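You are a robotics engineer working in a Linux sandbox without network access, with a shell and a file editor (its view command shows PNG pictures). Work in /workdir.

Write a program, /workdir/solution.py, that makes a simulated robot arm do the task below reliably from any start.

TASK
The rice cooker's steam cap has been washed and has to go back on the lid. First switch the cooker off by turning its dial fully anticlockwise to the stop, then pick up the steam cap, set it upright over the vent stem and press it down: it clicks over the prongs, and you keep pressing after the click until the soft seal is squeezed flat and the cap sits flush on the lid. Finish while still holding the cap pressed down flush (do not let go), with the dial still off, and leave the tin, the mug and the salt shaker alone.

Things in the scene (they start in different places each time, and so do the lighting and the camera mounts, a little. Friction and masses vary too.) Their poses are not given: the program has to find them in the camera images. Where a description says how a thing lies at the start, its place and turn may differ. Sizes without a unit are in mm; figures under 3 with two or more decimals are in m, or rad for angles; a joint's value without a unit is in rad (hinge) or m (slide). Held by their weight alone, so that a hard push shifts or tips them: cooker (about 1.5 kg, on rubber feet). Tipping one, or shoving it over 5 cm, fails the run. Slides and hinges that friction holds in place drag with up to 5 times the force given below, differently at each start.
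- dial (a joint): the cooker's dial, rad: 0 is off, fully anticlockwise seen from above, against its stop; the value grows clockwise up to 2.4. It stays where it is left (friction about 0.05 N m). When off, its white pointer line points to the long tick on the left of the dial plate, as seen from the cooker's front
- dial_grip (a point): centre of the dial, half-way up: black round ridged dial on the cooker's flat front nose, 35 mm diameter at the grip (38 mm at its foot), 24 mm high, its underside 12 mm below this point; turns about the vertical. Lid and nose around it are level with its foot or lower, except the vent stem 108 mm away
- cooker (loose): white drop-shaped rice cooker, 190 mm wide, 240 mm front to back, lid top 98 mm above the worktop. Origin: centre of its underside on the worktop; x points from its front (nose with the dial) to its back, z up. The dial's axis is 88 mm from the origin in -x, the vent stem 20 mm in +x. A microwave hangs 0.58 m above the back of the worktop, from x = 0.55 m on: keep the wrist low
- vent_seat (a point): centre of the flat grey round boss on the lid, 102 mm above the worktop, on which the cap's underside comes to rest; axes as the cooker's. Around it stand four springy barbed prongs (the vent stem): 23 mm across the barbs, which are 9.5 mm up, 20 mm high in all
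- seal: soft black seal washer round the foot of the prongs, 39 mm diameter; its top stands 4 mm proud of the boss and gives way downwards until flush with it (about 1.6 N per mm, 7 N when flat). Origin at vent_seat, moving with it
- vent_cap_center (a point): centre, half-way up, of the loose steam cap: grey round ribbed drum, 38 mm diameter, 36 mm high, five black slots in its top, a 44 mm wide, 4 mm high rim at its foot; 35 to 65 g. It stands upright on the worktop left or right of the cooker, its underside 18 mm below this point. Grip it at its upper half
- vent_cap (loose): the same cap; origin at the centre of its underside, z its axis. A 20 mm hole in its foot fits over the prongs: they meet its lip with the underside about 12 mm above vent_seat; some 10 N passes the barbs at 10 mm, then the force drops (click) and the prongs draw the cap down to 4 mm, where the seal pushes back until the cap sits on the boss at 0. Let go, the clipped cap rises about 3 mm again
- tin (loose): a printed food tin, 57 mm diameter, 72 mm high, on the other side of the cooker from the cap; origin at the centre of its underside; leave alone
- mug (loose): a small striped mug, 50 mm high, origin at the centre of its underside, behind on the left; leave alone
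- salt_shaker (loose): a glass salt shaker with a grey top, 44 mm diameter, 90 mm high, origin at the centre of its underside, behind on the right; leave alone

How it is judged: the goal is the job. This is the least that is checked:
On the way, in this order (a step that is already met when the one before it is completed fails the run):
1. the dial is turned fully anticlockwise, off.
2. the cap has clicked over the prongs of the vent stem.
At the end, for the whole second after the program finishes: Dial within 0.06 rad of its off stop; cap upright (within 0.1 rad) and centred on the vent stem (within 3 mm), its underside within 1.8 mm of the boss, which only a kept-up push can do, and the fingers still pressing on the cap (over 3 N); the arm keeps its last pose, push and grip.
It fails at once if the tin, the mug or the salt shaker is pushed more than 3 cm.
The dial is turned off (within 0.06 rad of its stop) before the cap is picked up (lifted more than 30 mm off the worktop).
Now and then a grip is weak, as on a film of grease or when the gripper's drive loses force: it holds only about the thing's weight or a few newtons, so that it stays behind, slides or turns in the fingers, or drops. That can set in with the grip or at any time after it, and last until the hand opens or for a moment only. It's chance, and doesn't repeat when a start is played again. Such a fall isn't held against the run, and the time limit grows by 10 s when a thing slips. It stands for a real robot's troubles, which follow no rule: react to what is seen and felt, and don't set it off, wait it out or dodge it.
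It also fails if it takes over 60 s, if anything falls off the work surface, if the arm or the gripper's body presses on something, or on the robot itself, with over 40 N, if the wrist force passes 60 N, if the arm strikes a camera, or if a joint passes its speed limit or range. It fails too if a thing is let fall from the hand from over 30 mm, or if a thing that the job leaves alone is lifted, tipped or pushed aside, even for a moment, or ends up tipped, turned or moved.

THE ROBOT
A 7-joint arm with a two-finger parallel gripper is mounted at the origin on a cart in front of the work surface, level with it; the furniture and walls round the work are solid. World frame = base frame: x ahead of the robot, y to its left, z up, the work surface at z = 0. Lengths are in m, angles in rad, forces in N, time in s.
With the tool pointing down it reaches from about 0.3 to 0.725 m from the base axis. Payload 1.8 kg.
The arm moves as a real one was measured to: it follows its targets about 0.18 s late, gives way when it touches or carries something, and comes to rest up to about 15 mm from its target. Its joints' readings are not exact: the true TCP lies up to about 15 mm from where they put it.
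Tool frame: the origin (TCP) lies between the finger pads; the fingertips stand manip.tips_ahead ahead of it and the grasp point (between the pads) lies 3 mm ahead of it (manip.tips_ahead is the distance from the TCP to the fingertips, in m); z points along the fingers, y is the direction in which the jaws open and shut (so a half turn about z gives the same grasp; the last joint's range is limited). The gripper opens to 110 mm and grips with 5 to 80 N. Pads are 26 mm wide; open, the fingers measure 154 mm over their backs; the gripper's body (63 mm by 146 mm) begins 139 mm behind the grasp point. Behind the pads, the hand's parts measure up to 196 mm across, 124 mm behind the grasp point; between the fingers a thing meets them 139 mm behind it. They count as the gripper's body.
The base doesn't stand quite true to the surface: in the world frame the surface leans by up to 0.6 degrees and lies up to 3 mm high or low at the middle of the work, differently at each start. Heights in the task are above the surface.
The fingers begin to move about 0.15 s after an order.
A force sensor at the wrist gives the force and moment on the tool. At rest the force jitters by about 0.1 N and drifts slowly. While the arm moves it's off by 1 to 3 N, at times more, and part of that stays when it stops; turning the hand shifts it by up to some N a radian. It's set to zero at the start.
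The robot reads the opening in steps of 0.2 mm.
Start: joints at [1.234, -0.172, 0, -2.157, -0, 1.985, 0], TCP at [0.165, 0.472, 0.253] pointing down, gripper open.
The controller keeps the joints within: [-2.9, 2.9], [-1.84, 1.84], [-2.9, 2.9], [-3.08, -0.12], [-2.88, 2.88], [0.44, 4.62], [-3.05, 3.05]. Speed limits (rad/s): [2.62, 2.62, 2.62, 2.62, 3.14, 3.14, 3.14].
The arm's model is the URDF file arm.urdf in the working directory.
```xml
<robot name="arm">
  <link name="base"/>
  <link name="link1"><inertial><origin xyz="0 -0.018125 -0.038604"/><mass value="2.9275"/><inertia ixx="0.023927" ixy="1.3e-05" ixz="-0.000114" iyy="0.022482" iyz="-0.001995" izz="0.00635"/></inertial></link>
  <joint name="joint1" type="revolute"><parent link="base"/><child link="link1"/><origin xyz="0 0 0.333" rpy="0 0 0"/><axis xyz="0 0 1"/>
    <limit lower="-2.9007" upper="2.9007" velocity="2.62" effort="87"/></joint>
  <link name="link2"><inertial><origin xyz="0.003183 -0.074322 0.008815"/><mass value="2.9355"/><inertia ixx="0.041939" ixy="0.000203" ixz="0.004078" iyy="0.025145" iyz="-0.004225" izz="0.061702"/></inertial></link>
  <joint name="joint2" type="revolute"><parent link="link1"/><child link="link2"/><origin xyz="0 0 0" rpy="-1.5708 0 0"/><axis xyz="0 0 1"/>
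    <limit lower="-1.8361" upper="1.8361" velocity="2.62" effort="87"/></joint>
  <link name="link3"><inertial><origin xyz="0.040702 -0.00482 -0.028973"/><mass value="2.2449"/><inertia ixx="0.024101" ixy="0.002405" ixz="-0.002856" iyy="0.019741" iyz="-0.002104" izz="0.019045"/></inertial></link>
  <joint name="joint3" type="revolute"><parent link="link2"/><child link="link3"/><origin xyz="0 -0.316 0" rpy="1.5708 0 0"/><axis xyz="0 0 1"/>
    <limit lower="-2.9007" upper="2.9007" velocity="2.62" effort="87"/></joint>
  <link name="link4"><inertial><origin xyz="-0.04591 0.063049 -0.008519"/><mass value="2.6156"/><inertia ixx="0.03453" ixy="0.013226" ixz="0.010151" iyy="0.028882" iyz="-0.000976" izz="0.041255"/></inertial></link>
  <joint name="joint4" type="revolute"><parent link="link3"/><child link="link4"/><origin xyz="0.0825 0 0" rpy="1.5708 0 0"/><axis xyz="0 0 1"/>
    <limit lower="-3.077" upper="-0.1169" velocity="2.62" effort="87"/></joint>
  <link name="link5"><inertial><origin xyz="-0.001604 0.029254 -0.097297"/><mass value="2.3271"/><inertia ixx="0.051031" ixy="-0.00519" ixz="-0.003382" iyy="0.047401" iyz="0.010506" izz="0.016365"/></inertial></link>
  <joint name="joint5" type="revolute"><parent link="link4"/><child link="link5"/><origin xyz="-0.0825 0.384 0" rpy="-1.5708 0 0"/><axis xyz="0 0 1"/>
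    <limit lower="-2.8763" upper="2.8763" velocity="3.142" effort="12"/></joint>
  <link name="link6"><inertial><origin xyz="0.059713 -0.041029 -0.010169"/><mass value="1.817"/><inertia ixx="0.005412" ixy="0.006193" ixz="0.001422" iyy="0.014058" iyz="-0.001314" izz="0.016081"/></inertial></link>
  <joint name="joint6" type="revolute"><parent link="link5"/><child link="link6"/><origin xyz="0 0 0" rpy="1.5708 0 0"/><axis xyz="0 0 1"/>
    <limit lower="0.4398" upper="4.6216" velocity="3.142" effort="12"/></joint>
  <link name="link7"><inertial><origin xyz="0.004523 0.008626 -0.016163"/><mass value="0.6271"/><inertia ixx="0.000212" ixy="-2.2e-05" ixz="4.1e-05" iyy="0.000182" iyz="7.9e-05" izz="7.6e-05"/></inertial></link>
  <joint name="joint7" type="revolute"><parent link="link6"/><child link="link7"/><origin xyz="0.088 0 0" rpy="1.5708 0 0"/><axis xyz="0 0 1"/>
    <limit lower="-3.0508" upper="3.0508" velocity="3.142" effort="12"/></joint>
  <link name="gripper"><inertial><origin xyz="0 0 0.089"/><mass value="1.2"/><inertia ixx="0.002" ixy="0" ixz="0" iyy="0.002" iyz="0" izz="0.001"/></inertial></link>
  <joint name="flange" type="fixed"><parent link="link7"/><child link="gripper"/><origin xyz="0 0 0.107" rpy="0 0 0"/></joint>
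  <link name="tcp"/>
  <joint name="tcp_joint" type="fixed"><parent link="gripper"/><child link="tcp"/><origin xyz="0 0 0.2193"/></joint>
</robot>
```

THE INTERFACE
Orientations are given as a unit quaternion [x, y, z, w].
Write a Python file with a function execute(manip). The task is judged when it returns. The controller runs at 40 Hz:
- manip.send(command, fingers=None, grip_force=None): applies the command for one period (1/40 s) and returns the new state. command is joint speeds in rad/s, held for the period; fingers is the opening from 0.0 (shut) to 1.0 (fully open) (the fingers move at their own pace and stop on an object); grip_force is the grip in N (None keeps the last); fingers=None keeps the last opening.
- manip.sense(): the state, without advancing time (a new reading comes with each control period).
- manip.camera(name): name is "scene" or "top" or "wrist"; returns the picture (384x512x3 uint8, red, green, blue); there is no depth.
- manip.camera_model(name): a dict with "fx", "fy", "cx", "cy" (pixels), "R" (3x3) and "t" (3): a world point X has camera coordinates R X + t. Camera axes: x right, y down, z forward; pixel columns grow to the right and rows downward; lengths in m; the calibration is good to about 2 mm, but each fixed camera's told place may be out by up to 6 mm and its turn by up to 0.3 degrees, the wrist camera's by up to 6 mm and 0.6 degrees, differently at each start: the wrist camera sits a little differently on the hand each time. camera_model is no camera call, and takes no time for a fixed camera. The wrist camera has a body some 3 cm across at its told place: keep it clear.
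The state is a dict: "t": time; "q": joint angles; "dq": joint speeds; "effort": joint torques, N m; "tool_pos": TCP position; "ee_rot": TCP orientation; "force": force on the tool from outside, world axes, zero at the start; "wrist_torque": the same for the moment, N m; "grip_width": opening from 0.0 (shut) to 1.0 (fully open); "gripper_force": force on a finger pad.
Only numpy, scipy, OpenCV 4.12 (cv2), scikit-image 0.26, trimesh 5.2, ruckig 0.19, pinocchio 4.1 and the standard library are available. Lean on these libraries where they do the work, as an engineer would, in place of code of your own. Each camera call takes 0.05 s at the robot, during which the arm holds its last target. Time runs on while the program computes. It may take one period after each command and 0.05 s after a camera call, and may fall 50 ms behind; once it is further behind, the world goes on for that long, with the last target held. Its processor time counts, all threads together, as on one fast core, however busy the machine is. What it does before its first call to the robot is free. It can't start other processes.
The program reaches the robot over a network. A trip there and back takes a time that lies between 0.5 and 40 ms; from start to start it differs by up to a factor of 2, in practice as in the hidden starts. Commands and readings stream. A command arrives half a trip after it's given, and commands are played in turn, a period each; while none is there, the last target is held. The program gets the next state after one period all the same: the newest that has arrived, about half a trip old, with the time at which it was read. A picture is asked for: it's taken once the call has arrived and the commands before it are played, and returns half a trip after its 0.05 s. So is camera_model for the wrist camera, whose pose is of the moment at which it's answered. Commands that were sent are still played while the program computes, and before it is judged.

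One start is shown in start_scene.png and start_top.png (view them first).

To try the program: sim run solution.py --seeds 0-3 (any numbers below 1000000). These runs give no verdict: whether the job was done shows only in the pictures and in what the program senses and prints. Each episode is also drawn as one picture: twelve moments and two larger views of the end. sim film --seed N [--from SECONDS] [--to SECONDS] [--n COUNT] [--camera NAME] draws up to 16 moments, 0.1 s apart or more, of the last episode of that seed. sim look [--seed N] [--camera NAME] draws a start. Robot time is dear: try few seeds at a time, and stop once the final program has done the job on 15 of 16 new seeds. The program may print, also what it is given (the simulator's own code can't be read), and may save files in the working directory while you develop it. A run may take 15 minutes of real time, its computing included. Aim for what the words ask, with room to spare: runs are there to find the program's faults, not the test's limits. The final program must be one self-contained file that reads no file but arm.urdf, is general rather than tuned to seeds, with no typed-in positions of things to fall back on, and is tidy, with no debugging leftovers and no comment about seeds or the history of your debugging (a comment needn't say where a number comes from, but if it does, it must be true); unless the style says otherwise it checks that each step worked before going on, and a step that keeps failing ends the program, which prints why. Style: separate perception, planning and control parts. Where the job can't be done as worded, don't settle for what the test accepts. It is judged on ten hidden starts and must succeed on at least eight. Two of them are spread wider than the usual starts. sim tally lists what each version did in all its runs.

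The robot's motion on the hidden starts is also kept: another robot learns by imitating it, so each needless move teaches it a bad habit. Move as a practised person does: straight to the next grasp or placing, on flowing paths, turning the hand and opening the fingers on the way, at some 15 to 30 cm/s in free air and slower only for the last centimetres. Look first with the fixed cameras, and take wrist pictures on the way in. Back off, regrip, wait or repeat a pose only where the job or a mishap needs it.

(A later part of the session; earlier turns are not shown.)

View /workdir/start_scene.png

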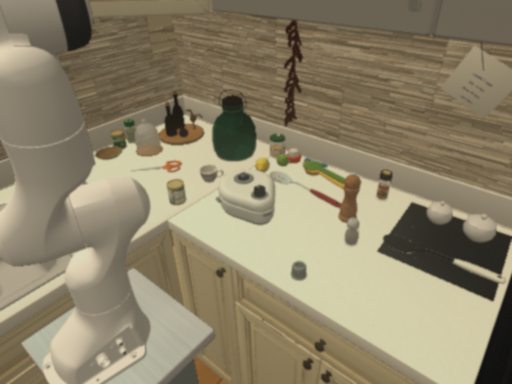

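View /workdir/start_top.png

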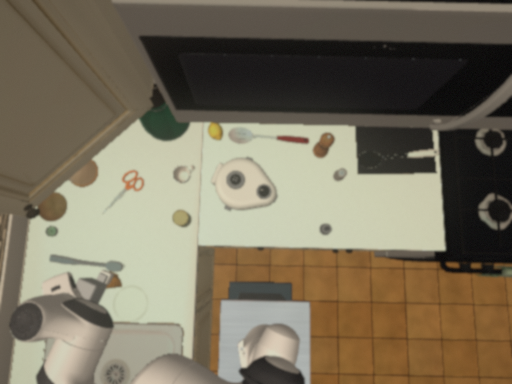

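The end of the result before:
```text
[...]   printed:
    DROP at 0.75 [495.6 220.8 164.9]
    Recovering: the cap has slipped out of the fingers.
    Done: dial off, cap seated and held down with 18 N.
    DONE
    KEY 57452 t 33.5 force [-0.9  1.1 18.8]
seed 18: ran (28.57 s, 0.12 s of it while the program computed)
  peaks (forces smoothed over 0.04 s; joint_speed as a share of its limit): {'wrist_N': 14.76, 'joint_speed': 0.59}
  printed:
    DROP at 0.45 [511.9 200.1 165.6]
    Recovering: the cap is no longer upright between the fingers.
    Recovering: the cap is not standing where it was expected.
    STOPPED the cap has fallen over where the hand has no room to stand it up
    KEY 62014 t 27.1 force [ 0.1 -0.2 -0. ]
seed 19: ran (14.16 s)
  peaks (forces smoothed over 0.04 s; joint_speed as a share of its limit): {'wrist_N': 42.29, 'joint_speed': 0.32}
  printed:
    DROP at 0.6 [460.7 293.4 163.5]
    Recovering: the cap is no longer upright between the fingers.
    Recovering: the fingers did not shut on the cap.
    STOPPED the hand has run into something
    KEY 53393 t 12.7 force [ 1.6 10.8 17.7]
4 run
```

```bash
cd /workdir; for s in 16 19 18; do echo == $s; python show.py $s | awk '/check_grip/{f=1} f' | grep -v -E "fit_upright|release"; cp w.png w$s.png; done
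```

View /workdir/w16.png

View /workdir/w19.png

View /workdir/w18.png

```text
== 16
8.71-8.71 check_grip None held [ 0.5  0.7 29.7] ax [  0.   -1.7 -57.3]
9.68-9.68 look_at_vent True held [ 0.5  0.7 29.7] ax [  0.   -1.7 -57.3]
8.31-10.07 carry_cap RAISED Mishap('the cap has slipped out of the fingers')
10.47-10.47 see_cap [ 661.1 -290.9   33.3] ax [-19.5  53.6  -5.7]
10.47-10.62 fly_to None
10.62-10.62 see_cap [ 661.5 -291.4   33.3] ax [-19.5  53.6  -5.7]
10.62-12.14 fly_to None
12.39-12.39 see_cap None
10.62-12.39 follow_cap None
12.39-14.25 fly_to None
14.25-14.25 find_new_spots []
14.25-16.09 fly_to None
16.09-16.09 see_cap None
16.09-16.09 follow_cap None
10.47-16.09 find_cap RAISED StepFailed('the cap cannot be found')
10.07-16.09 recover_cap RAISED StepFailed('the cap cannot be found')
== 19
9.22-9.22 check_grip None held [-0.5  0.2 26.8] ax [ -1.7   0.1 -57.3]
10.43-10.43 look_at_vent RAISED Mishap('the cap is no longer upright between the fingers')
8.82-10.43 carry_cap RAISED Mishap('the cap is no longer upright between the fingers')
10.91-10.91 see_cap [469.3 210.4   4.3] ax [ 0.   0.  57.3]
10.91-11.06 fly_to None
11.06-11.06 see_cap [470.4 210.7   4.3] ax [ 0.   0.  57.3]
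11.06-11.06 follow_cap [470.4 210.7   4.3] ax [ 0.   0.  57.3]
10.91-11.06 find_cap [470.4 210.7   4.3] ax [ 0.   0.  57.3]
10.43-11.06 recover_cap [470.4 210.7   4.3]
11.06-11.06 choose_grasp_yaw 0.320
11.71-11.71 look_at_cap [471.8 214.7   7.6] [469.6 216.2  -0.3]
11.06-12.11 reach_cap [471.8 214.7   4.3]
12.11-12.11 look_at_cap [473.1 215.2   8.9] [470.5 215.    1.9]
12.11-12.11 confirm_cap [470.5 215.    1.9]
12.11-12.61 grasp False
11.06-12.61 pick_cap RAISED Mishap('the fingers did not shut on the cap')
12.61-12.61 see_cap [472.6 216.    4.3] ax [ 0.   0.  57.3]
12.61-12.71 fly_to RAISED StepFailed('the hand has run into something')
12.61-12.71 find_cap RAISED StepFailed('the hand has run into something')
12.61-12.71 recover_cap RAISED StepFailed('the hand has run into something')
== 18
8.88-8.88 check_grip None held [-0.4  0.6 28.4] ax [ -0.9  -1.3 -57.3]
9.87-9.87 look_at_vent False held [-0.4  0.6 28.4] ax [ -0.9  -1.3 -57.3]
8.47-10.28 carry_cap None
10.28-10.28 look_at_vent RAISED Mishap('the cap is no longer upright between the fingers')
10.28-10.28 lower_onto_stem RAISED Mishap('the cap is no longer upright between the fingers')
10.75-10.75 see_cap [329.1 207.4   7.4] ax [ 0.   0.  57.3]
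10.75-10.92 fly_to None
10.92-10.92 see_cap [549.3 182.8 105.4] ax [ 0.   0.  57.3]
10.92-10.92 follow_cap [549.3 182.8 105.4] ax [ 0.   0.  57.3]
10.75-10.92 find_cap [549.3 182.8 105.4] ax [ 0.   0.  57.3]
10.28-10.92 recover_cap [549.3 182.8 105.4]
10.92-10.92 choose_grasp_yaw 0.868
11.56-11.56 look_at_cap None None
10.92-11.97 reach_cap [549.3 182.8 105.4]
11.97-11.97 look_at_cap None None
12.09-12.09 look_at_cap None None
11.97-12.09 confirm_cap RAISED Mishap('the cap is not standing where it was expected')
10.92-12.09 pick_cap RAISED Mishap('the cap is not standing where it was expected')
12.09-12.09 see_cap [587.9 253.7  43.4] ax [ -0.   -0.  -57.3]
12.09-12.40 fly_to None
12.40-12.40 see_cap [587.9 253.5  43.4] ax [ -0.   -0.  -57.3]
12.40-13.32 fly_to None
13.57-13.57 see_cap [591.5 253.   43.4] ax [ -0.   -0.  -57.3]
12.40-13.57 follow_cap [591.5 253.   43.4] ax [ -0.   -0.  -57.3]
12.09-13.57 find_cap [591.5 253.   43.4] ax [ -0.   -0.  -57.3]
13.57-13.57 plan_turnover [ 591.5  253.    41.4 -785.4 -600. ] [ 474.6  324.2   36.3 2356.2  970.8]
13.57-15.48 fly_to None
16.38-17.48 grasp True
17.48-21.65 fly_to None
17.48-23.65 set_down None
13.57-23.65 turn_over None
23.65-23.65 see_cap None
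23.65-26.17 fly_to None
26.17-26.17 see_cap [470.6 314.8  31.2] ax [ 36.6 -43.7  -5.7]
26.17-26.81 fly_to None
27.06-27.06 see_cap [467.4 312.8  31.2] ax [ 43.7 -36.6  -5.7]
26.17-27.06 follow_cap [467.4 312.8  31.2] ax [ 43.7 -36.6  -5.7]
23.65-27.06 find_cap [467.4 312.8  31.2] ax [ 43.7 -36.6  -5.7]
27.06-27.06 plan_turnover RAISED StepFailed('the cap has fallen over where the hand has no room to stand it up')
27.06-27.06 turn_over RAISED StepFailed('the cap has fallen over where the hand has no room to stand it up')
12.09-27.06 recover_cap RAISED StepFailed('the cap has fallen over where the hand has no room to stand it up')
```

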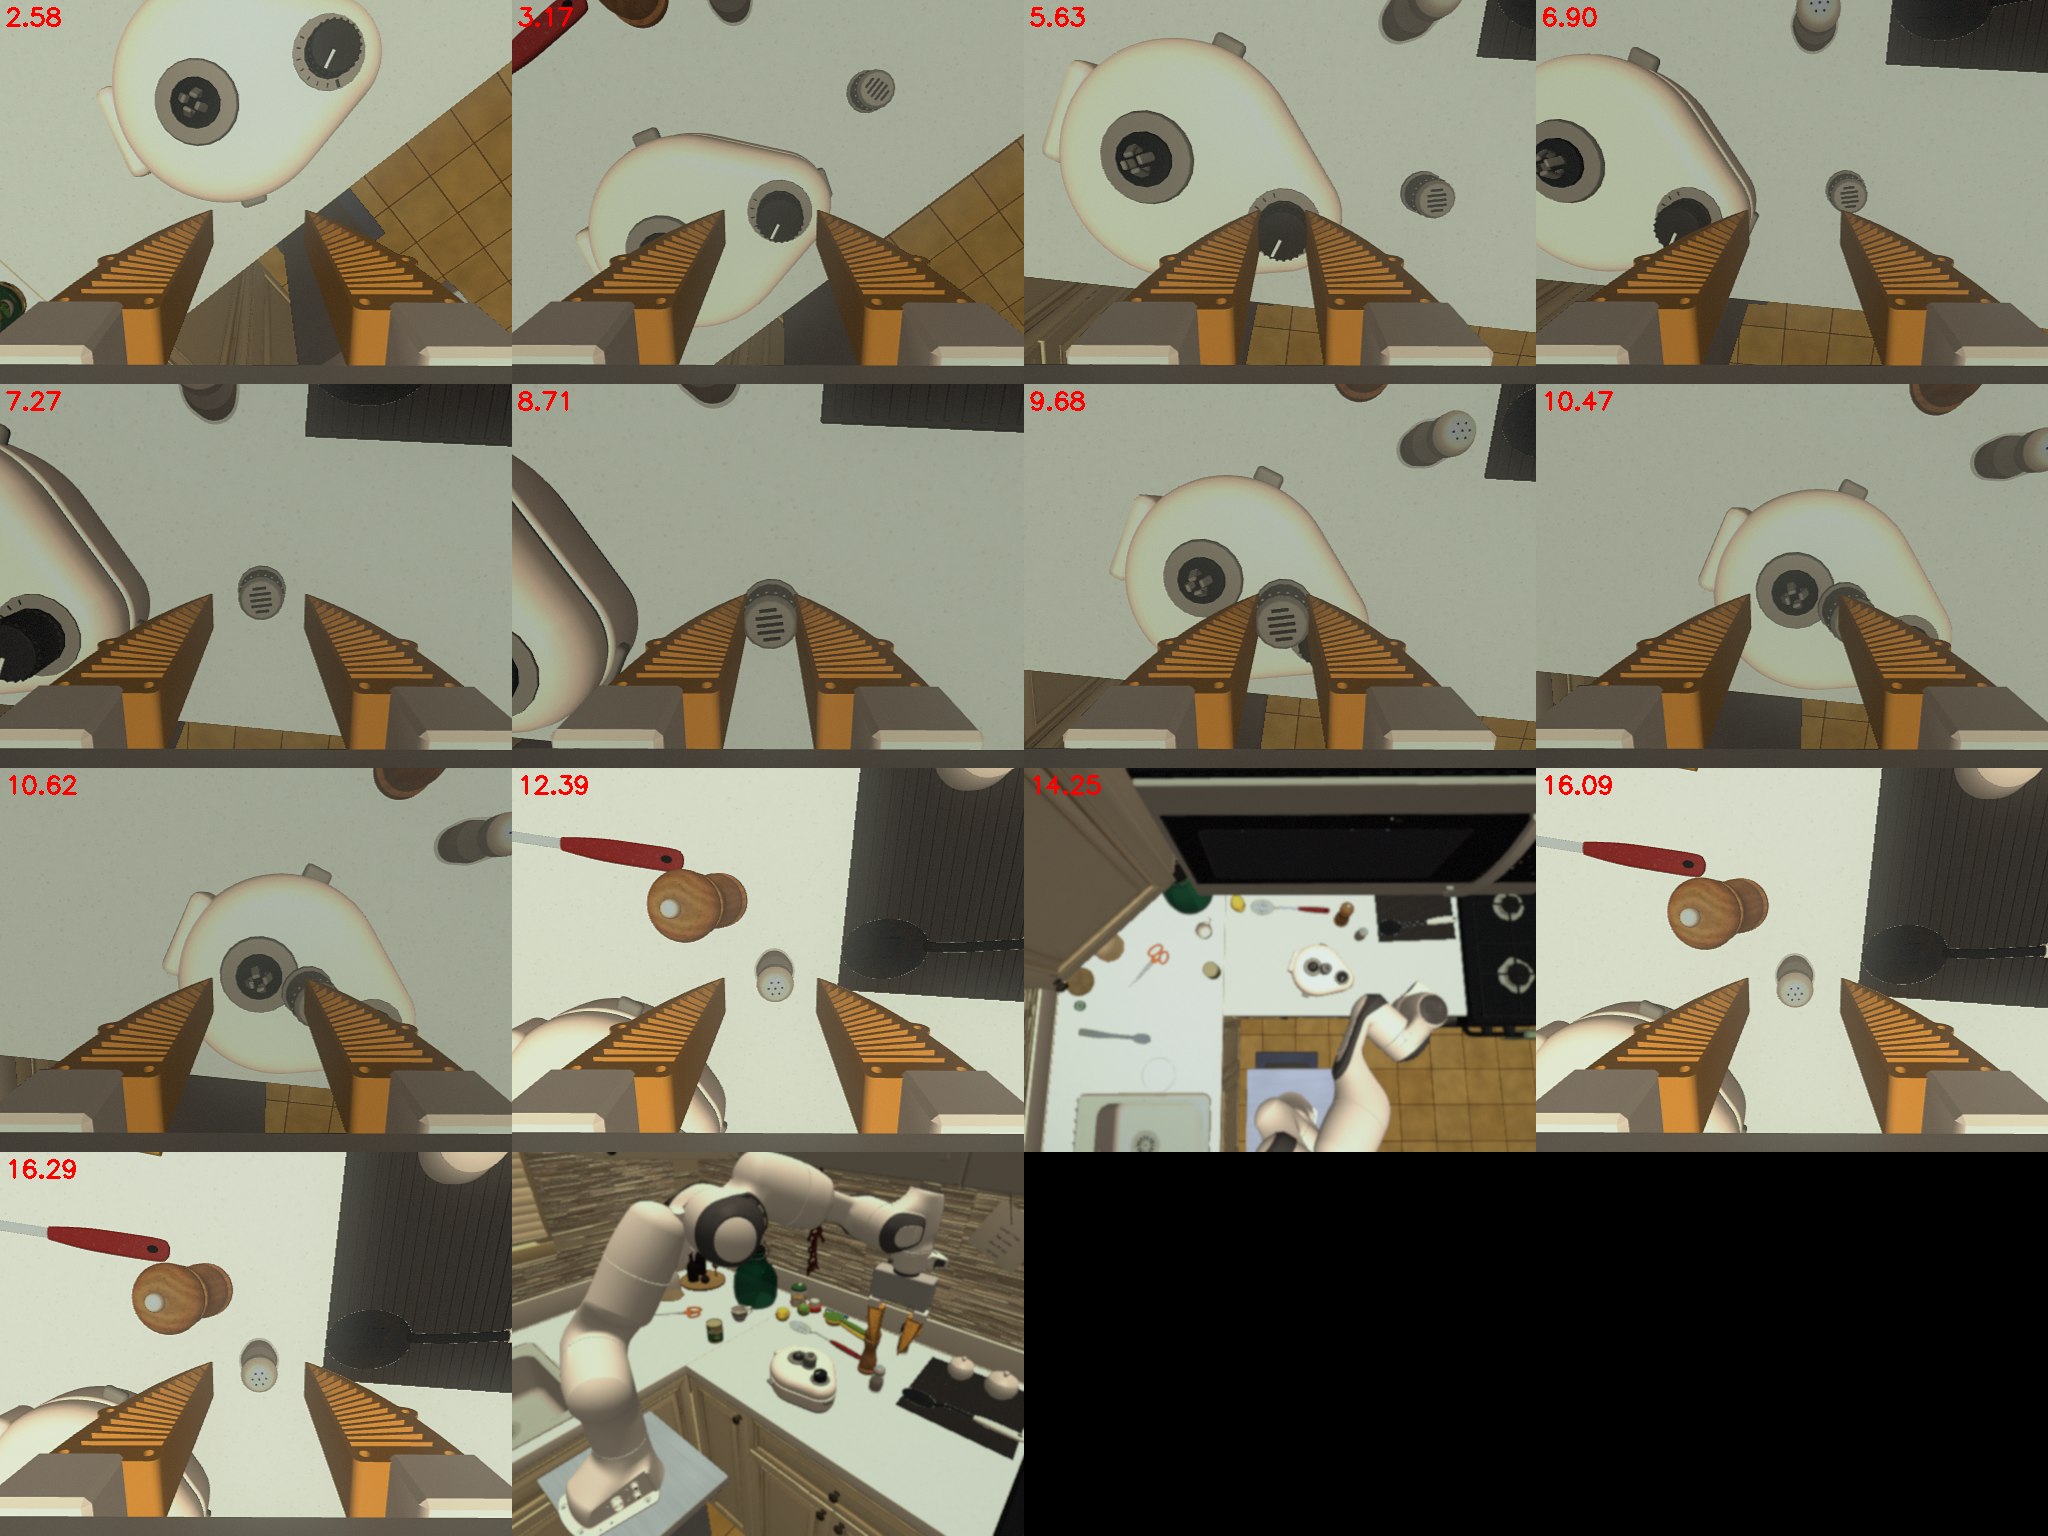

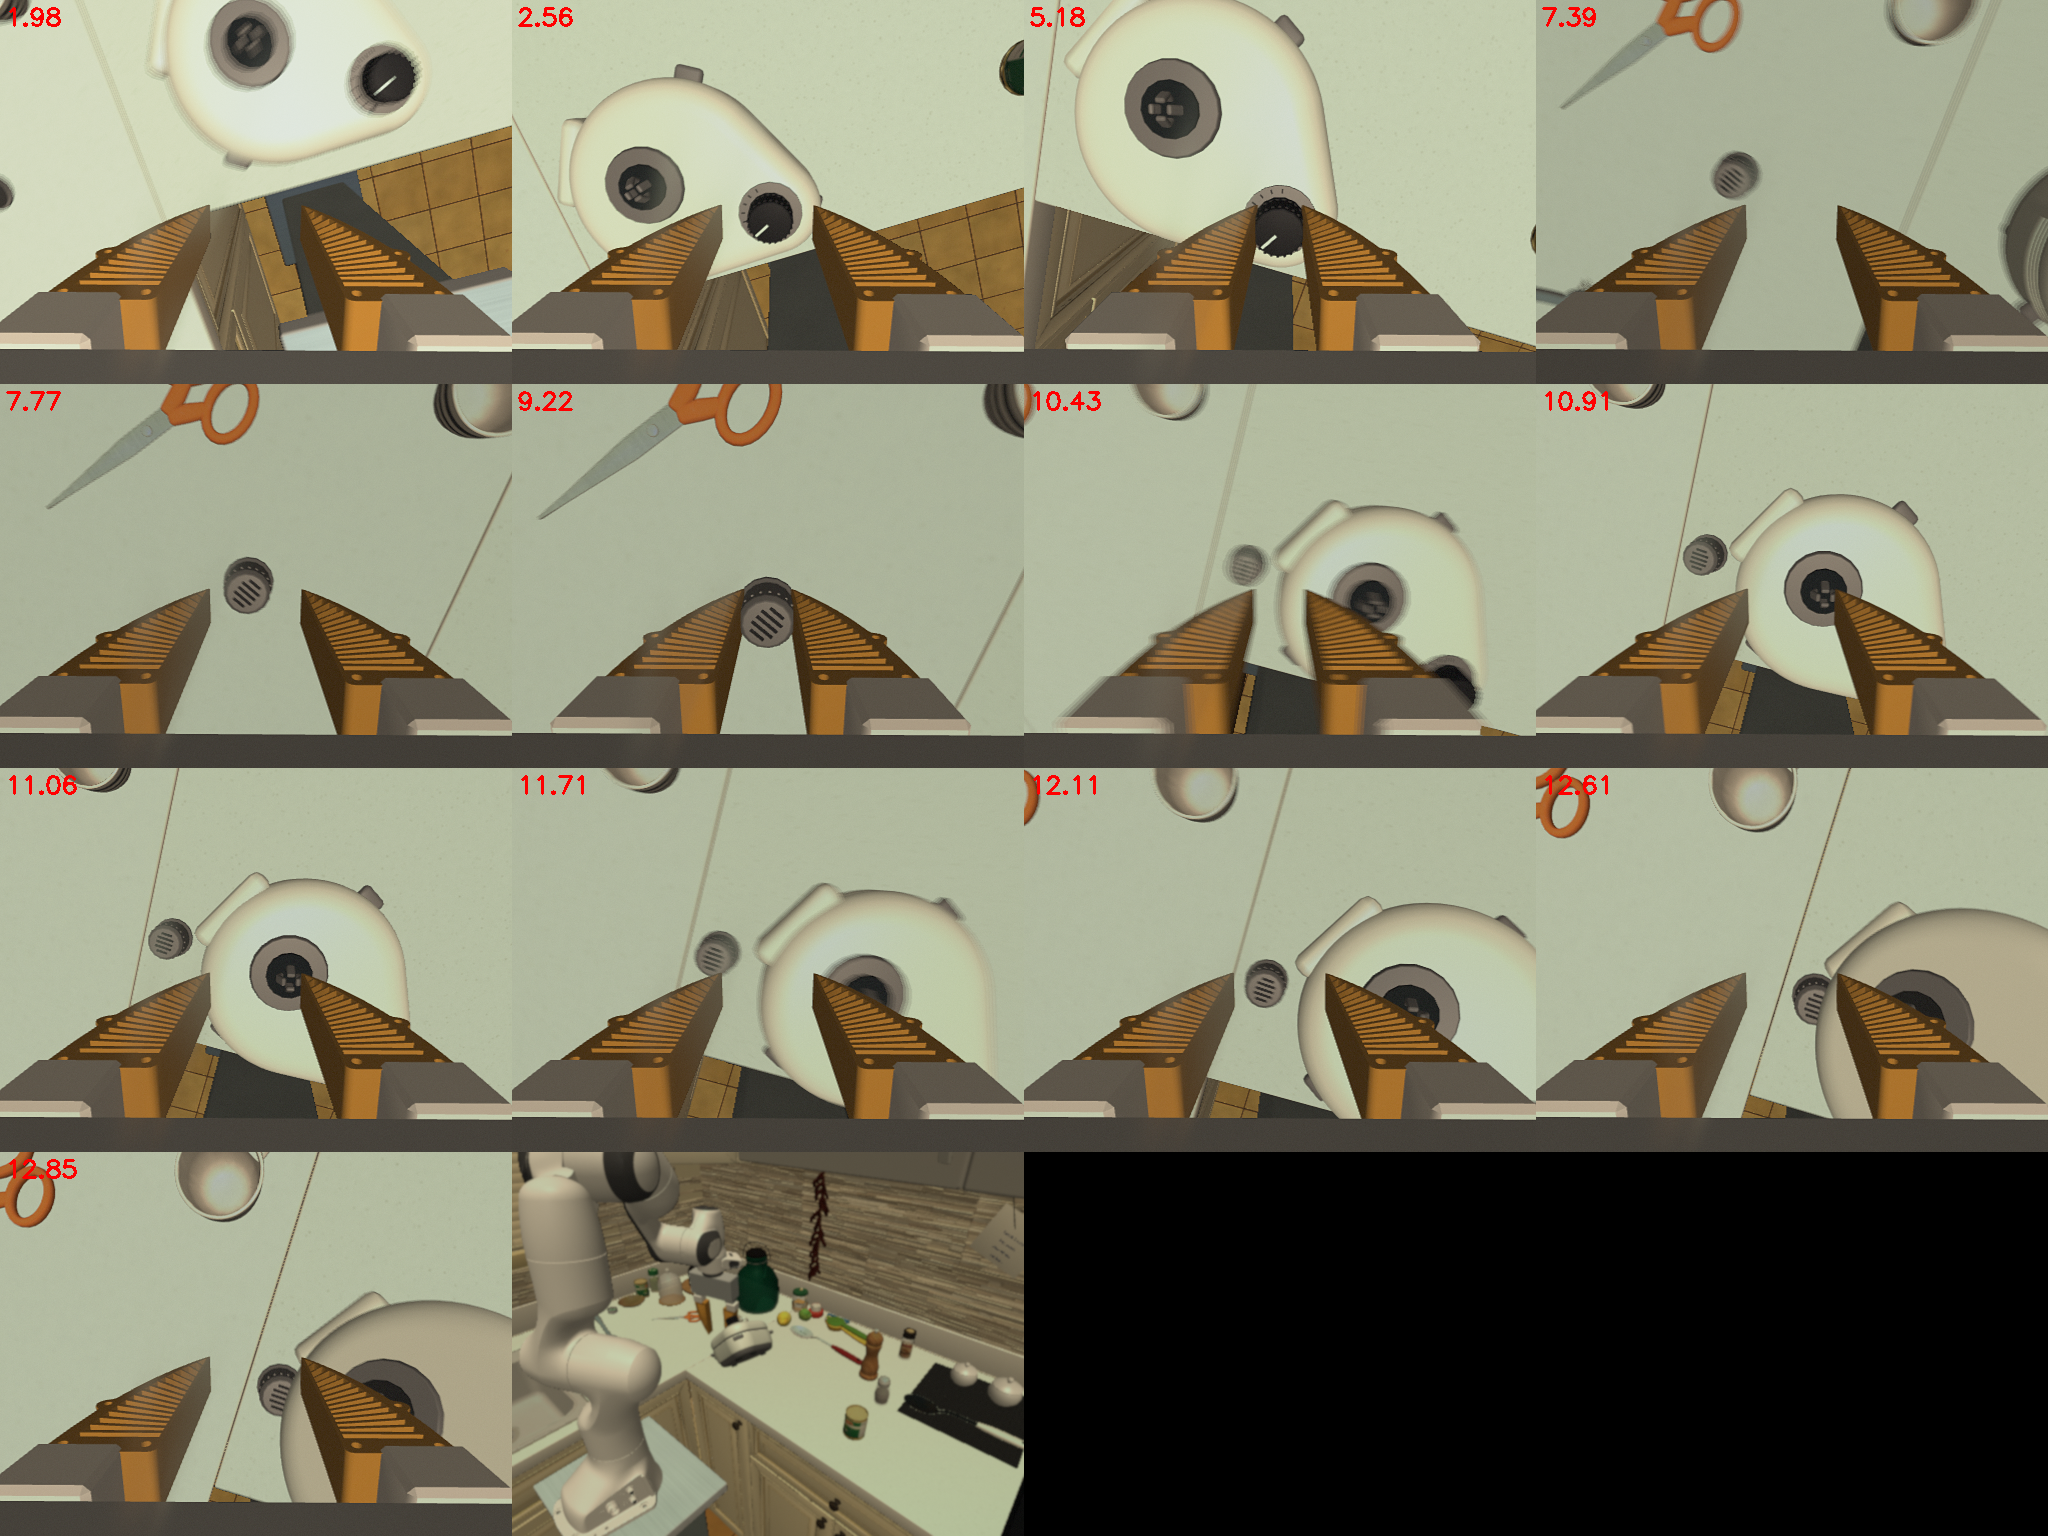

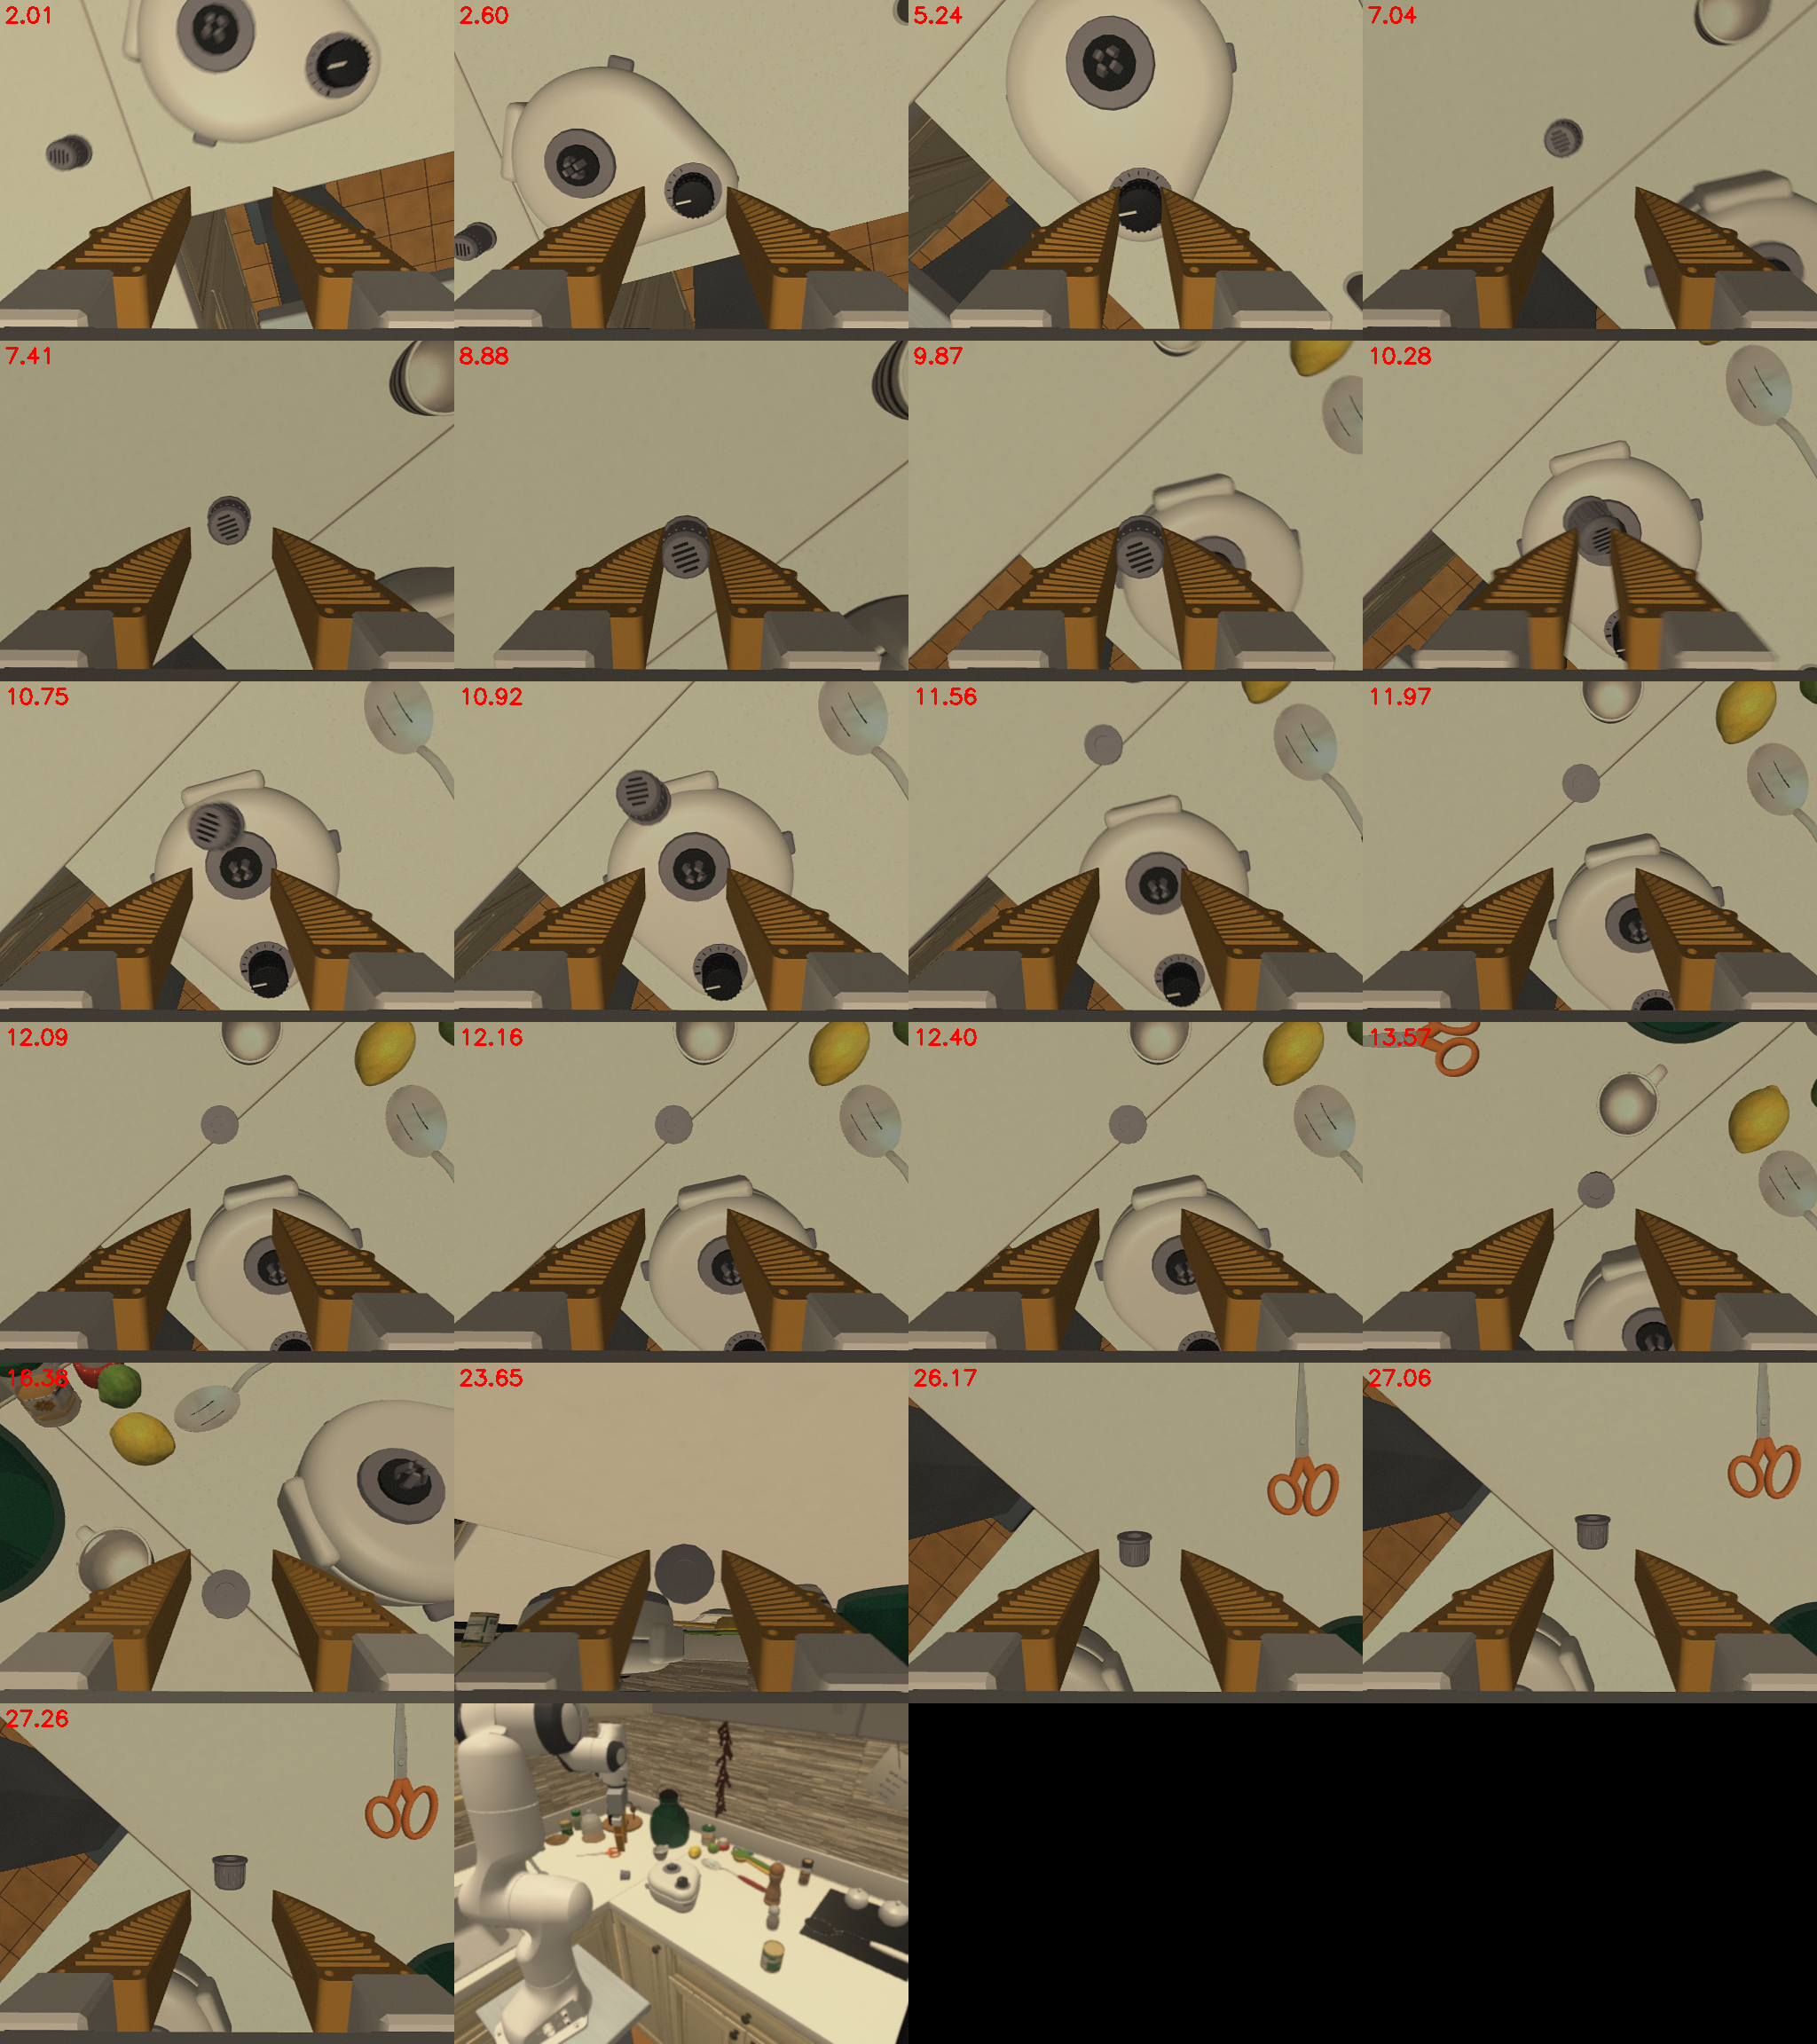

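```bash
cd /workdir; python - <<'E'
from p import *
between('def search_for_cap','def over_cooker','''def search_standing_cap(view, lid_height):
    """The cap, found by its slots, if it stands on the worktop or on the lid; else None."""
    density = cv2.GaussianBlur(view.grooves * (view.blocked == 0), (0, 0), 5)
    for peak in peak_local_max(density, min_distance=10, threshold_abs=2, num_peaks=12):
        for support in (lid_height - LID_HEIGHT, lid_height):
            foot = view.on_plane(1.0 * peak[::-1], (support + CAP_HEIGHT) * UP) - CAP_HEIGHT * UP
            top = locate_cap_top(view, Body(foot, UP))
            if top is not None and -0.015 < top[2] - CAP_HEIGHT - support < 0.03:
                cap = Body(top - CAP_HEIGHT * UP, UP)
                if match_silhouette(view, CAP_PROFILE, cap, 2)[0] > (0.3 if support == lid_height else 0.6):
                    return cap
    return None


def search_fallen_cap(view, dial, vent, taken):
    """The fallen cap, on the worktop or on the lid, away from the `taken` places (x, y); else None."""
    small = cv2.resize(relative_brightness(view, 81), None, fx=0.5, fy=0.5, interpolation=cv2.INTER_AREA)
    colour = np.float32(view.image[::2, ::2]) + 1
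    colour /= np.median(colour, axis=(0, 1))
    grey = (small < 0.8) & (colour.max(axis=2) < 1.5 * colour.min(axis=2)) & (view.blocked[::2, ::2] == 0)
    depth = cv2.distanceTransform(cv2.morphologyEx(np.uint8(grey), cv2.MORPH_CLOSE, np.ones((3, 3))), cv2.DIST_L2, 3)
    matches = []
    for peak in peak_local_max(depth, min_distance=8, threshold_abs=5, num_peaks=6):
        spot = view.on_plane(2.0 * peak[::-1], dial + CAP_HEIGHT / 2 * UP)
        if min(np.linalg.norm((spot - knob)[:2]) for knob in (dial, vent)) < 0.028:
            continue
        if not over_cooker(spot, dial, vent):
            spot = view.on_plane(2.0 * peak[::-1], dial + (CAP_HEIGHT / 2 - LID_HEIGHT) * UP)
        score, standing = match_silhouette(view, CAP_PROFILE, Body(spot - CAP_HEIGHT / 2 * UP, UP), 12)
        if score > 0.7 and np.count_nonzero(np.linalg.norm(taken - spot[:2], axis=1) < 0.02) < 5:
            matches += [match_silhouette(view, CAP_PROFILE, pose, 7) for pose in fallen_poses(standing.foot)]
    score, cap = max(matches, key=lambda match: match[0], default=(0.0, None))
    return cap if score > 0.87 else None


''')
between('def find_new_spots','def find_clutter','''def find_new_spots(top, before):
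    """Places within reach where the top picture has darkened in a spot of about the cap's size."""
    darkened = relative_brightness(before) - relative_brightness(top) > 0.2
    _, _, stats, centres = cv2.connectedComponentsWithStats(np.uint8(darkened))
    sizes, areas = stats[:, [cv2.CC_STAT_WIDTH, cv2.CC_STAT_HEIGHT]], stats[:, cv2.CC_STAT_AREA]
    places = top.on_plane(centres, CAP_HEIGHT * UP) * [1, 1, 0]
    keep = (areas > 50) & (sizes.min(axis=1) > 7) & (sizes.max(axis=1) < 19) & within_reach(places)
    return places[keep][np.argsort(-areas[keep])]


''')
rep('''def dark_spots(top):''','''def within_reach(places):
    return (places[:, 0] > 0.25) & (np.linalg.norm(places[:, :2], axis=1) < 0.78)


def dark_spots(top):''')
rep(' & (places[:, 0] > 0.25) & (np.linalg.norm(places[:, :2], axis=1) < 0.78)\n    return centres',' & within_reach(places)\n    return centres')
between('    def __init__(self, clutter, cap, dial, vent, reach','    def body_gap','''    def __init__(self, clutter, cap, dial, vent, reach=0.25):
        self.worktop = dial[Z] - LID_HEIGHT
        self.clutter = clutter[np.linalg.norm(clutter - cap[:2], axis=1) < reach]
        ring = unit_circle(48)
        cooker = np.vstack([centre + radius * ring for centre, radius in cooker_discs(dial, vent)])
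        knobs = np.vstack([place[:2] + radius * ring[::4] for place, radius in ((dial, 0.019), (vent, 0.012))])
        groups = [(self.clutter, CLUTTER_TOP), (cooker, LID_HEIGHT), (knobs, COOKER_TOP)]
        points = np.vstack([np.column_stack([xy, np.full(len(xy), self.worktop + top)]) for xy, top in groups])
        self.points = points[(points[:, Z] > cap[Z] + 0.012) | (cap[Z] > LID_HEIGHT / 2) & (points[:, Z] > dial[Z] + 0.01)]

    @staticmethod
    def box_gaps(points, pose, half_size):
        """Horizontal distances from points to a rectangle centred on the tool, negative inside it."""
        cos, sin = np.cos(pose[YAW]), np.sin(pose[YAW])
        beyond = abs((points[:, :2] - pose[:2]) @ np.array([[cos, -sin], [sin, cos]])) - half_size
        return np.linalg.norm(np.maximum(beyond, 0), axis=1) + np.minimum(beyond.max(axis=1), 0)

    def finger_gap(self, pose, opening, below=TIPS_AHEAD):
        """Room round the upright fingers and whatever hangs `below` the TCP."""
        beside = self.box_gaps(self.points, pose, [CAP_RIM_RADIUS, opening / 2 + FINGER_THICKNESS])
        return np.maximum(beside, 2 * (pose[Z] - below - self.points[:, Z])).min()

'''.replace("self.points = points[(points[:, Z] > cap[Z] + 0.012) | (cap[Z] > LID_HEIGHT / 2) & (points[:, Z] > dial[Z] + 0.01)]","self.points = points[points[:, Z] > dial[Z] + 0.01] if cap[Z] > LID_HEIGHT / 2 else points"))
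rep('''        pose = np.array([*cap[:2], cap[Z] + TIPS_AHEAD, yaw, 0.0])''','''        pose = np.array([*cap, yaw, 0.0])''')
rep('''        return (np.minimum(np.linalg.norm(offsets, axis=2).min(axis=1), to_back) - radii).min()''','''        to_worktop = np.where(self.HAND[:, Z] < -0.1, centres[:, Z] - self.worktop, np.inf)
        return (np.min([np.linalg.norm(offsets, axis=2).min(axis=1), to_back, to_worktop], axis=0) - radii).min()''')
rep('wanted = min(0.025, 0.9 * gap(path.at(stroke.start)), 0.9 * gap(path.goal))','wanted = min(0.025, gap(path.at(stroke.start)) - 0.002, gap(path.goal) - 0.002)')
rep('''    """Leaning grasp and release poses that give a fallen cap a quarter turn towards upright."""''','''    """Grasp and release poses that give a fallen cap a quarter turn towards upright at a free place.

    If the hand has no room to lean where the cap lies, they just lay it there in a better direction.
    """''')
between('    lying = cap.lean < 2.5','    for _, grasp, release in sorted','''    def room_for_next_turn(grasp, release):
        axis = tool_frame(release).rotation @ tool_frame(grasp).rotation.T @ cap.axis
        return 0.04 if axis[Z] > 0.7 else min(obstacles.hand_gap(np.array([*release[XYZ], bearing(axis), 0.7])), 0.04)

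    lying = cap.lean < 2.5
    grip = cap.at(0.030) + 0.009 * UP if lying else cap.at(0.002)
    headings = [bearing(cap.axis)] if lying else np.arange(0, 2 * np.pi, np.pi / 4)
    grasps = options([np.array([*grip, pose_now[YAW] + wrap(heading + flip - pose_now[YAW]), sign * lean])
                      for heading in headings for flip, sign in ((0, 1), (np.pi, -1)) for lean in (0.85, 0.6, 0.0)])
    plans = []
    for grasp_gap, grasp in grasps:
        quarter = np.sign(grasp[PITCH]) * (cap.lean if lying else np.pi / 2)
        releases = options([np.array([*place[:2], place[Z] + 0.03, grasp[YAW] + turn, grasp[PITCH] - quarter])
                            for turn in np.linspace(-np.pi, np.pi, 13)])
        for release_gap, release in releases:
            effort = abs(release[YAW] - grasp[YAW]) + abs(grasp[YAW] - pose_now[YAW]) + 4 * abs(release[PITCH])
            room = grasp_gap + release_gap + 2 * room_for_next_turn(grasp, release)
            plans.append((effort + (0 if quarter else 30) - 100 * room, grasp, release))
''')
rep('LEVER = np.array([1, 1, 1, 0.17, 0.3])','LEVER = np.array([1, 1, 1, 0.17, 0.25])')
rep('start=rise.end - 0.25, speed=0.25)','start=rise.end - 0.25)')
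rep('''        self.clutter = find_clutter(self.first_top)
''','''        self.clutter = find_clutter(self.first_top, self.dial, self.vent, self.cap_places[0])
''')
between('def find_clutter','# =====','''def find_clutter(top, dial, vent, cap):
    """Points (x, y) on everything that stands on the worktop besides the cooker and the cap."""
    mask = cv2.morphologyEx(np.uint8(relative_brightness(top) < 0.85), cv2.MORPH_OPEN, np.ones((2, 2), np.uint8))
    points = top.on_plane(2.0 * np.argwhere(mask[::2, ::2])[:, ::-1], 0.03 * UP)[:, :2]
    for place, radius in ((dial, 0.05), (vent, 0.11), (cap, 0.036)):
        points = points[np.linalg.norm(points - place[:2], axis=1) > radius]
    return points


''')
rep('''            arm.settle()
            return False
''','''            arm.settle()
            arm.run(arm.move([Z], arm.position[Z] + 0.02).end)
            return False
''')
rep('obstacles = self.obstacles(arm.position)','obstacles = self.obstacles(self.held.moved(arm.frame).foot)')
rep('-lean if abs(lean) > 0.04','-lean if abs(lean) > 0.06')
between('    def see_cap(self','    def turn_over','''    def see_cap(self):
        view, _ = self.arm.look()
        return (search_standing_cap(view, self.dial[Z])
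                or search_fallen_cap(view, self.dial, self.vent, self.clutter + self.offset[:2]))

    def hover_over(self, place):
        """Go to look at a place from above, with the camera facing away from the base."""
        yaw = np.clip(self.arm.path.goal[YAW], bearing(place) - 1.5, bearing(place) + 1.5)
        self.fly_to(np.array([*(place[:2] - 0.025 * np.array([np.cos(yaw), np.sin(yaw)])), 0.0, yaw, 0.0]))
        self.arm.run(self.arm.clock + 0.25)

    def watch_cap(self, place):
        """The cap's pose, seen from above this place, once it has stopped rolling; None if out of sight."""
        for _ in range(2 * TRIES):
            self.hover_over(place)
            cap = self.see_cap()
            if cap is None or cap.lean < 0.1 or np.linalg.norm((cap.at(CAP_HEIGHT / 2) - place)[:2]) < 0.005:
                return cap
            place = cap.at(CAP_HEIGHT / 2)
        raise StepFailed("the cap keeps rolling")

    def find_cap(self):
        """Look for the cap between the fingers, then from above, then wherever the top camera sees a change."""
        arm = self.arm
        here = arm.path.goal
        if here[Z] < self.cruise_height - 0.015 and here[PITCH] == 0:
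            cap = search_standing_cap(arm.look()[0], self.dial[Z])
            if cap is not None and self.distance_to(cap.foot) < 0.02:
                return cap
        arm.set_fingers(FULL_OPENING if here[Z] > self.cruise_height - 0.015 else APPROACH_OPENING)
        cap = self.watch_cap(here[XYZ])
        if cap is None:
            self.hover_over(np.array([0.27, -0.32 * np.sign(self.home[Y] - self.vent[Y]), 0.0]))  # out of the picture
            places = [*find_new_spots(self.fixed_view("top"), self.first_top)[:3], *self.cap_places]
            cap = next(filter(None, (self.watch_cap(place + self.offset) for place in places)), None)
        if cap is None:
            raise StepFailed("the cap cannot be found")
        arm.set_fingers(APPROACH_OPENING)
        return cap

''')
rep('''        if self.distance_to(self.vent) > 0.012:
            self.fly_to(np.array([*self.vent, arm.path.goal[YAW], 0.0]))
        view, _ = arm.look()
        vent = locate_upright(view, BOSS_SHAPE, self.vent, 0)
        self.vent = self.vent if vent is None else vent
        cap = Body(self.vent + LIP_HEIGHT * UP, UP)
        arm.move([PITCH], 0.0)
''','''        if self.distance_to(self.vent) > 0.012 or arm.path.goal[PITCH]:
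            self.fly_to(np.array([*self.vent, arm.path.goal[YAW], 0.0]))
        cap = Body(self.vent + LIP_HEIGHT * UP, UP)
''')
save()
E
sed -i "s/'see_cap'//" rec.py; cat > t18.py <<'E'
from t5 import *
import time
np.set_printoptions(precision=3,suppress=True,linewidth=250)
g=lambda l:np.array(l.split('[')[1].split(']')[0].split(),float)/1e3
for s in (0,3,10,12,16,17,18,19):
    R,V=views(s);ev=[l for l in R['ev'] if 'fit_body' in l or 'fit_upright' in l];dial,vent=g(ev[4]),g(ev[5])
    top=View(R['pics'][0][1],R['top']);D,Vv=find_cooker(top);C=find_caps(top,View(R['pics'][1][1],R['scene']),D,Vv);cl=find_clutter(top,D,Vv,C[0])+(dial-D)[:2]
    print(s,'home',C[0],'vent',vent,[find_new_spots(View(p[1],R['top']),top) for p in R['pics'][3:] if p[0]=='top'])
    for (v,T),l in zip(V,R['looks']):
        t=R['pics'][l[0]][2]['t']
        if s>=16 and t<10.3 or s<16 and t>8.4:continue
        t0=time.process_time();a=search_standing_cap(v,dial[2]);b=a or search_fallen_cap(v,dial,vent,cl);print('   %.2f'%t,b and (b.foot,b.axis),'%.2f'%(time.process_time()-t0))
    if s==19: print('yaw',choose_grasp_yaw(Obstacles(cl,np.array([.4705,.215,.002]),dial,vent),np.array([.4705,.215,.002]),.066,.32))
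    if s==18:
        cap=Body(np.array([.4674,.3128,.0312]),unit(np.array([43.7,-36.6,-5.7])));st=R['log'][-1];t0=time.process_time()
        print(plan_turnover(KK,Obstacles(cl,C[0],dial,vent,.6),cap,C[0],st[2],st[0]['q']*[1,1,0,1,1,1,1]),time.process_time()-t0)
E
OMP_NUM_THREADS=1 python t18.py
```

```text
0 home [ 0.584 -0.169  0.   ] vent [0.53  0.037 0.106] []
   2.21 None 0.10
   2.74 (array([ 0.592, -0.174,  0.009]), array([0., 0., 1.])) 0.02
   5.40 (array([ 0.592, -0.172,  0.009]), array([0., 0., 1.])) 0.02
   6.75 (array([ 0.587, -0.179,  0.006]), array([0., 0., 1.])) 0.02
   7.12 (array([ 0.586, -0.178,  0.006]), array([0., 0., 1.])) 0.02
3 home [ 0.471 -0.287  0.   ] vent [ 0.519 -0.042  0.1  ] []
   2.52 None 0.10
   3.06 (array([ 0.481, -0.295,  0.006]), array([0., 0., 1.])) 0.01
   6.12 None 0.07
   7.42 (array([ 0.475, -0.296,  0.002]), array([0., 0., 1.])) 0.01
   7.81 (array([ 0.473, -0.294,  0.002]), array([0., 0., 1.])) 0.01
10 home [ 0.4   -0.251  0.   ] vent [ 0.545 -0.1    0.105] []
   2.62 (array([ 0.415, -0.266,  0.012]), array([0., 0., 1.])) 0.02
   3.17 (array([ 0.409, -0.271,  0.01 ]), array([0., 0., 1.])) 0.02
   5.96 (array([ 0.409, -0.269,  0.01 ]), array([0., 0., 1.])) 0.02
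   7.12 (array([ 0.406, -0.269,  0.01 ]), array([0., 0., 1.])) 0.02
   7.54 (array([ 0.404, -0.266,  0.006]), array([0., 0., 1.])) 0.02
12 home [ 0.525 -0.195  0.   ] vent [0.481 0.096 0.104] []
   1.98 None 0.09
   2.51 (array([ 0.54 , -0.206,  0.011]), array([0., 0., 1.])) 0.02
   5.36 None 0.09
   6.88 (array([ 0.528, -0.207,  0.014]), array([0., 0., 1.])) 0.01
   8.01 (array([ 0.529, -0.213,  0.009]), array([0., 0., 1.])) 0.02
16 home [ 0.482 -0.32   0.   ] vent [ 0.506 -0.083  0.107] [array([[ 0.508, -0.136,  0.   ]])]
   10.47 None 0.08
   10.62 None 0.09
   12.39 (array([ 0.626, -0.137,  0.122]), array([0., 0., 1.])) 0.02
   16.09 (array([ 0.63 , -0.141,  0.128]), array([0., 0., 1.])) 0.02
17 home [0.469 0.307 0.   ] vent [ 0.527 -0.028  0.105] [array([[0.416, 0.1  , 0.   ]])]
   11.12 None 0.10
   11.29 None 0.10
   14.55 (array([0.443, 0.08 , 0.028]), array([-0.762,  0.64 , -0.1  ])) 0.18
   15.16 (array([0.443, 0.079, 0.028]), array([-0.762,  0.64 , -0.1  ])) 0.17
   17.68 (array([0.346, 0.033, 0.108]), array([0., 0., 1.])) 0.06
   24.77 None 0.16
   27.38 (array([0.481, 0.287, 0.012]), array([0., 0., 1.])) 0.02
   28.30 (array([0.479, 0.289, 0.008]), array([0., 0., 1.])) 0.02
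   29.73 (array([0.478, 0.29 , 0.019]), array([0., 0., 1.])) 0.02
   30.84 None 0.10
   31.31 None 0.09
   33.52 (array([ 0.53 , -0.029,  0.107]), array([0., 0., 1.])) 0.02
18 home [0.468 0.328 0.   ] vent [0.535 0.11  0.107] []
   10.75 (array([0.547, 0.156, 0.107]), array([0., 0., 1.])) 0.02
   10.92 None 0.19
   11.56 (array([0.586, 0.254, 0.043]), array([-0., -0., -1.])) 0.16
   11.97 (array([0.588, 0.254, 0.043]), array([-0., -0., -1.])) 0.17
   12.09 (array([0.588, 0.254, 0.043]), array([-0., -0., -1.])) 0.17
   12.16 (array([0.588, 0.254, 0.043]), array([-0., -0., -1.])) 0.18
   12.40 (array([0.588, 0.253, 0.043]), array([-0., -0., -1.])) 0.18
   13.57 (array([0.591, 0.253, 0.043]), array([-0., -0., -1.])) 0.23
   16.38 (array([0.592, 0.26 , 0.043]), array([-0., -0., -1.])) 0.23
   23.65 None 0.09
   26.17 (array([0.471, 0.315, 0.031]), array([ 0.64 , -0.762, -0.1  ])) 0.17
   27.06 (array([0.377, 0.128, 0.102]), array([0., 0., 1.])) 0.08
(array([ 0.49 ,  0.294,  0.037,  2.444, -0.   ]), array([ 0.468,  0.328,  0.03 , -0.174, -0.   ])) 0.1547218500000005
19 home [0.438 0.436 0.   ] vent [0.487 0.091 0.105] []
   10.43 (array([0.472, 0.196, 0.002]), array([0., 0., 1.])) 0.02
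   10.91 (array([0.469, 0.211, 0.002]), array([0., 0., 1.])) 0.02
   11.06 (array([0.468, 0.211, 0.001]), array([0., 0., 1.])) 0.02
   11.71 (array([ 0.47 ,  0.216, -0.   ]), array([0., 0., 1.])) 0.02
   12.11 (array([0.471, 0.215, 0.002]), array([0., 0., 1.])) 0.01
   12.61 (array([0.47 , 0.218, 0.002]), array([0., 0., 1.])) 0.02
yaw 1.6286273304736545
```

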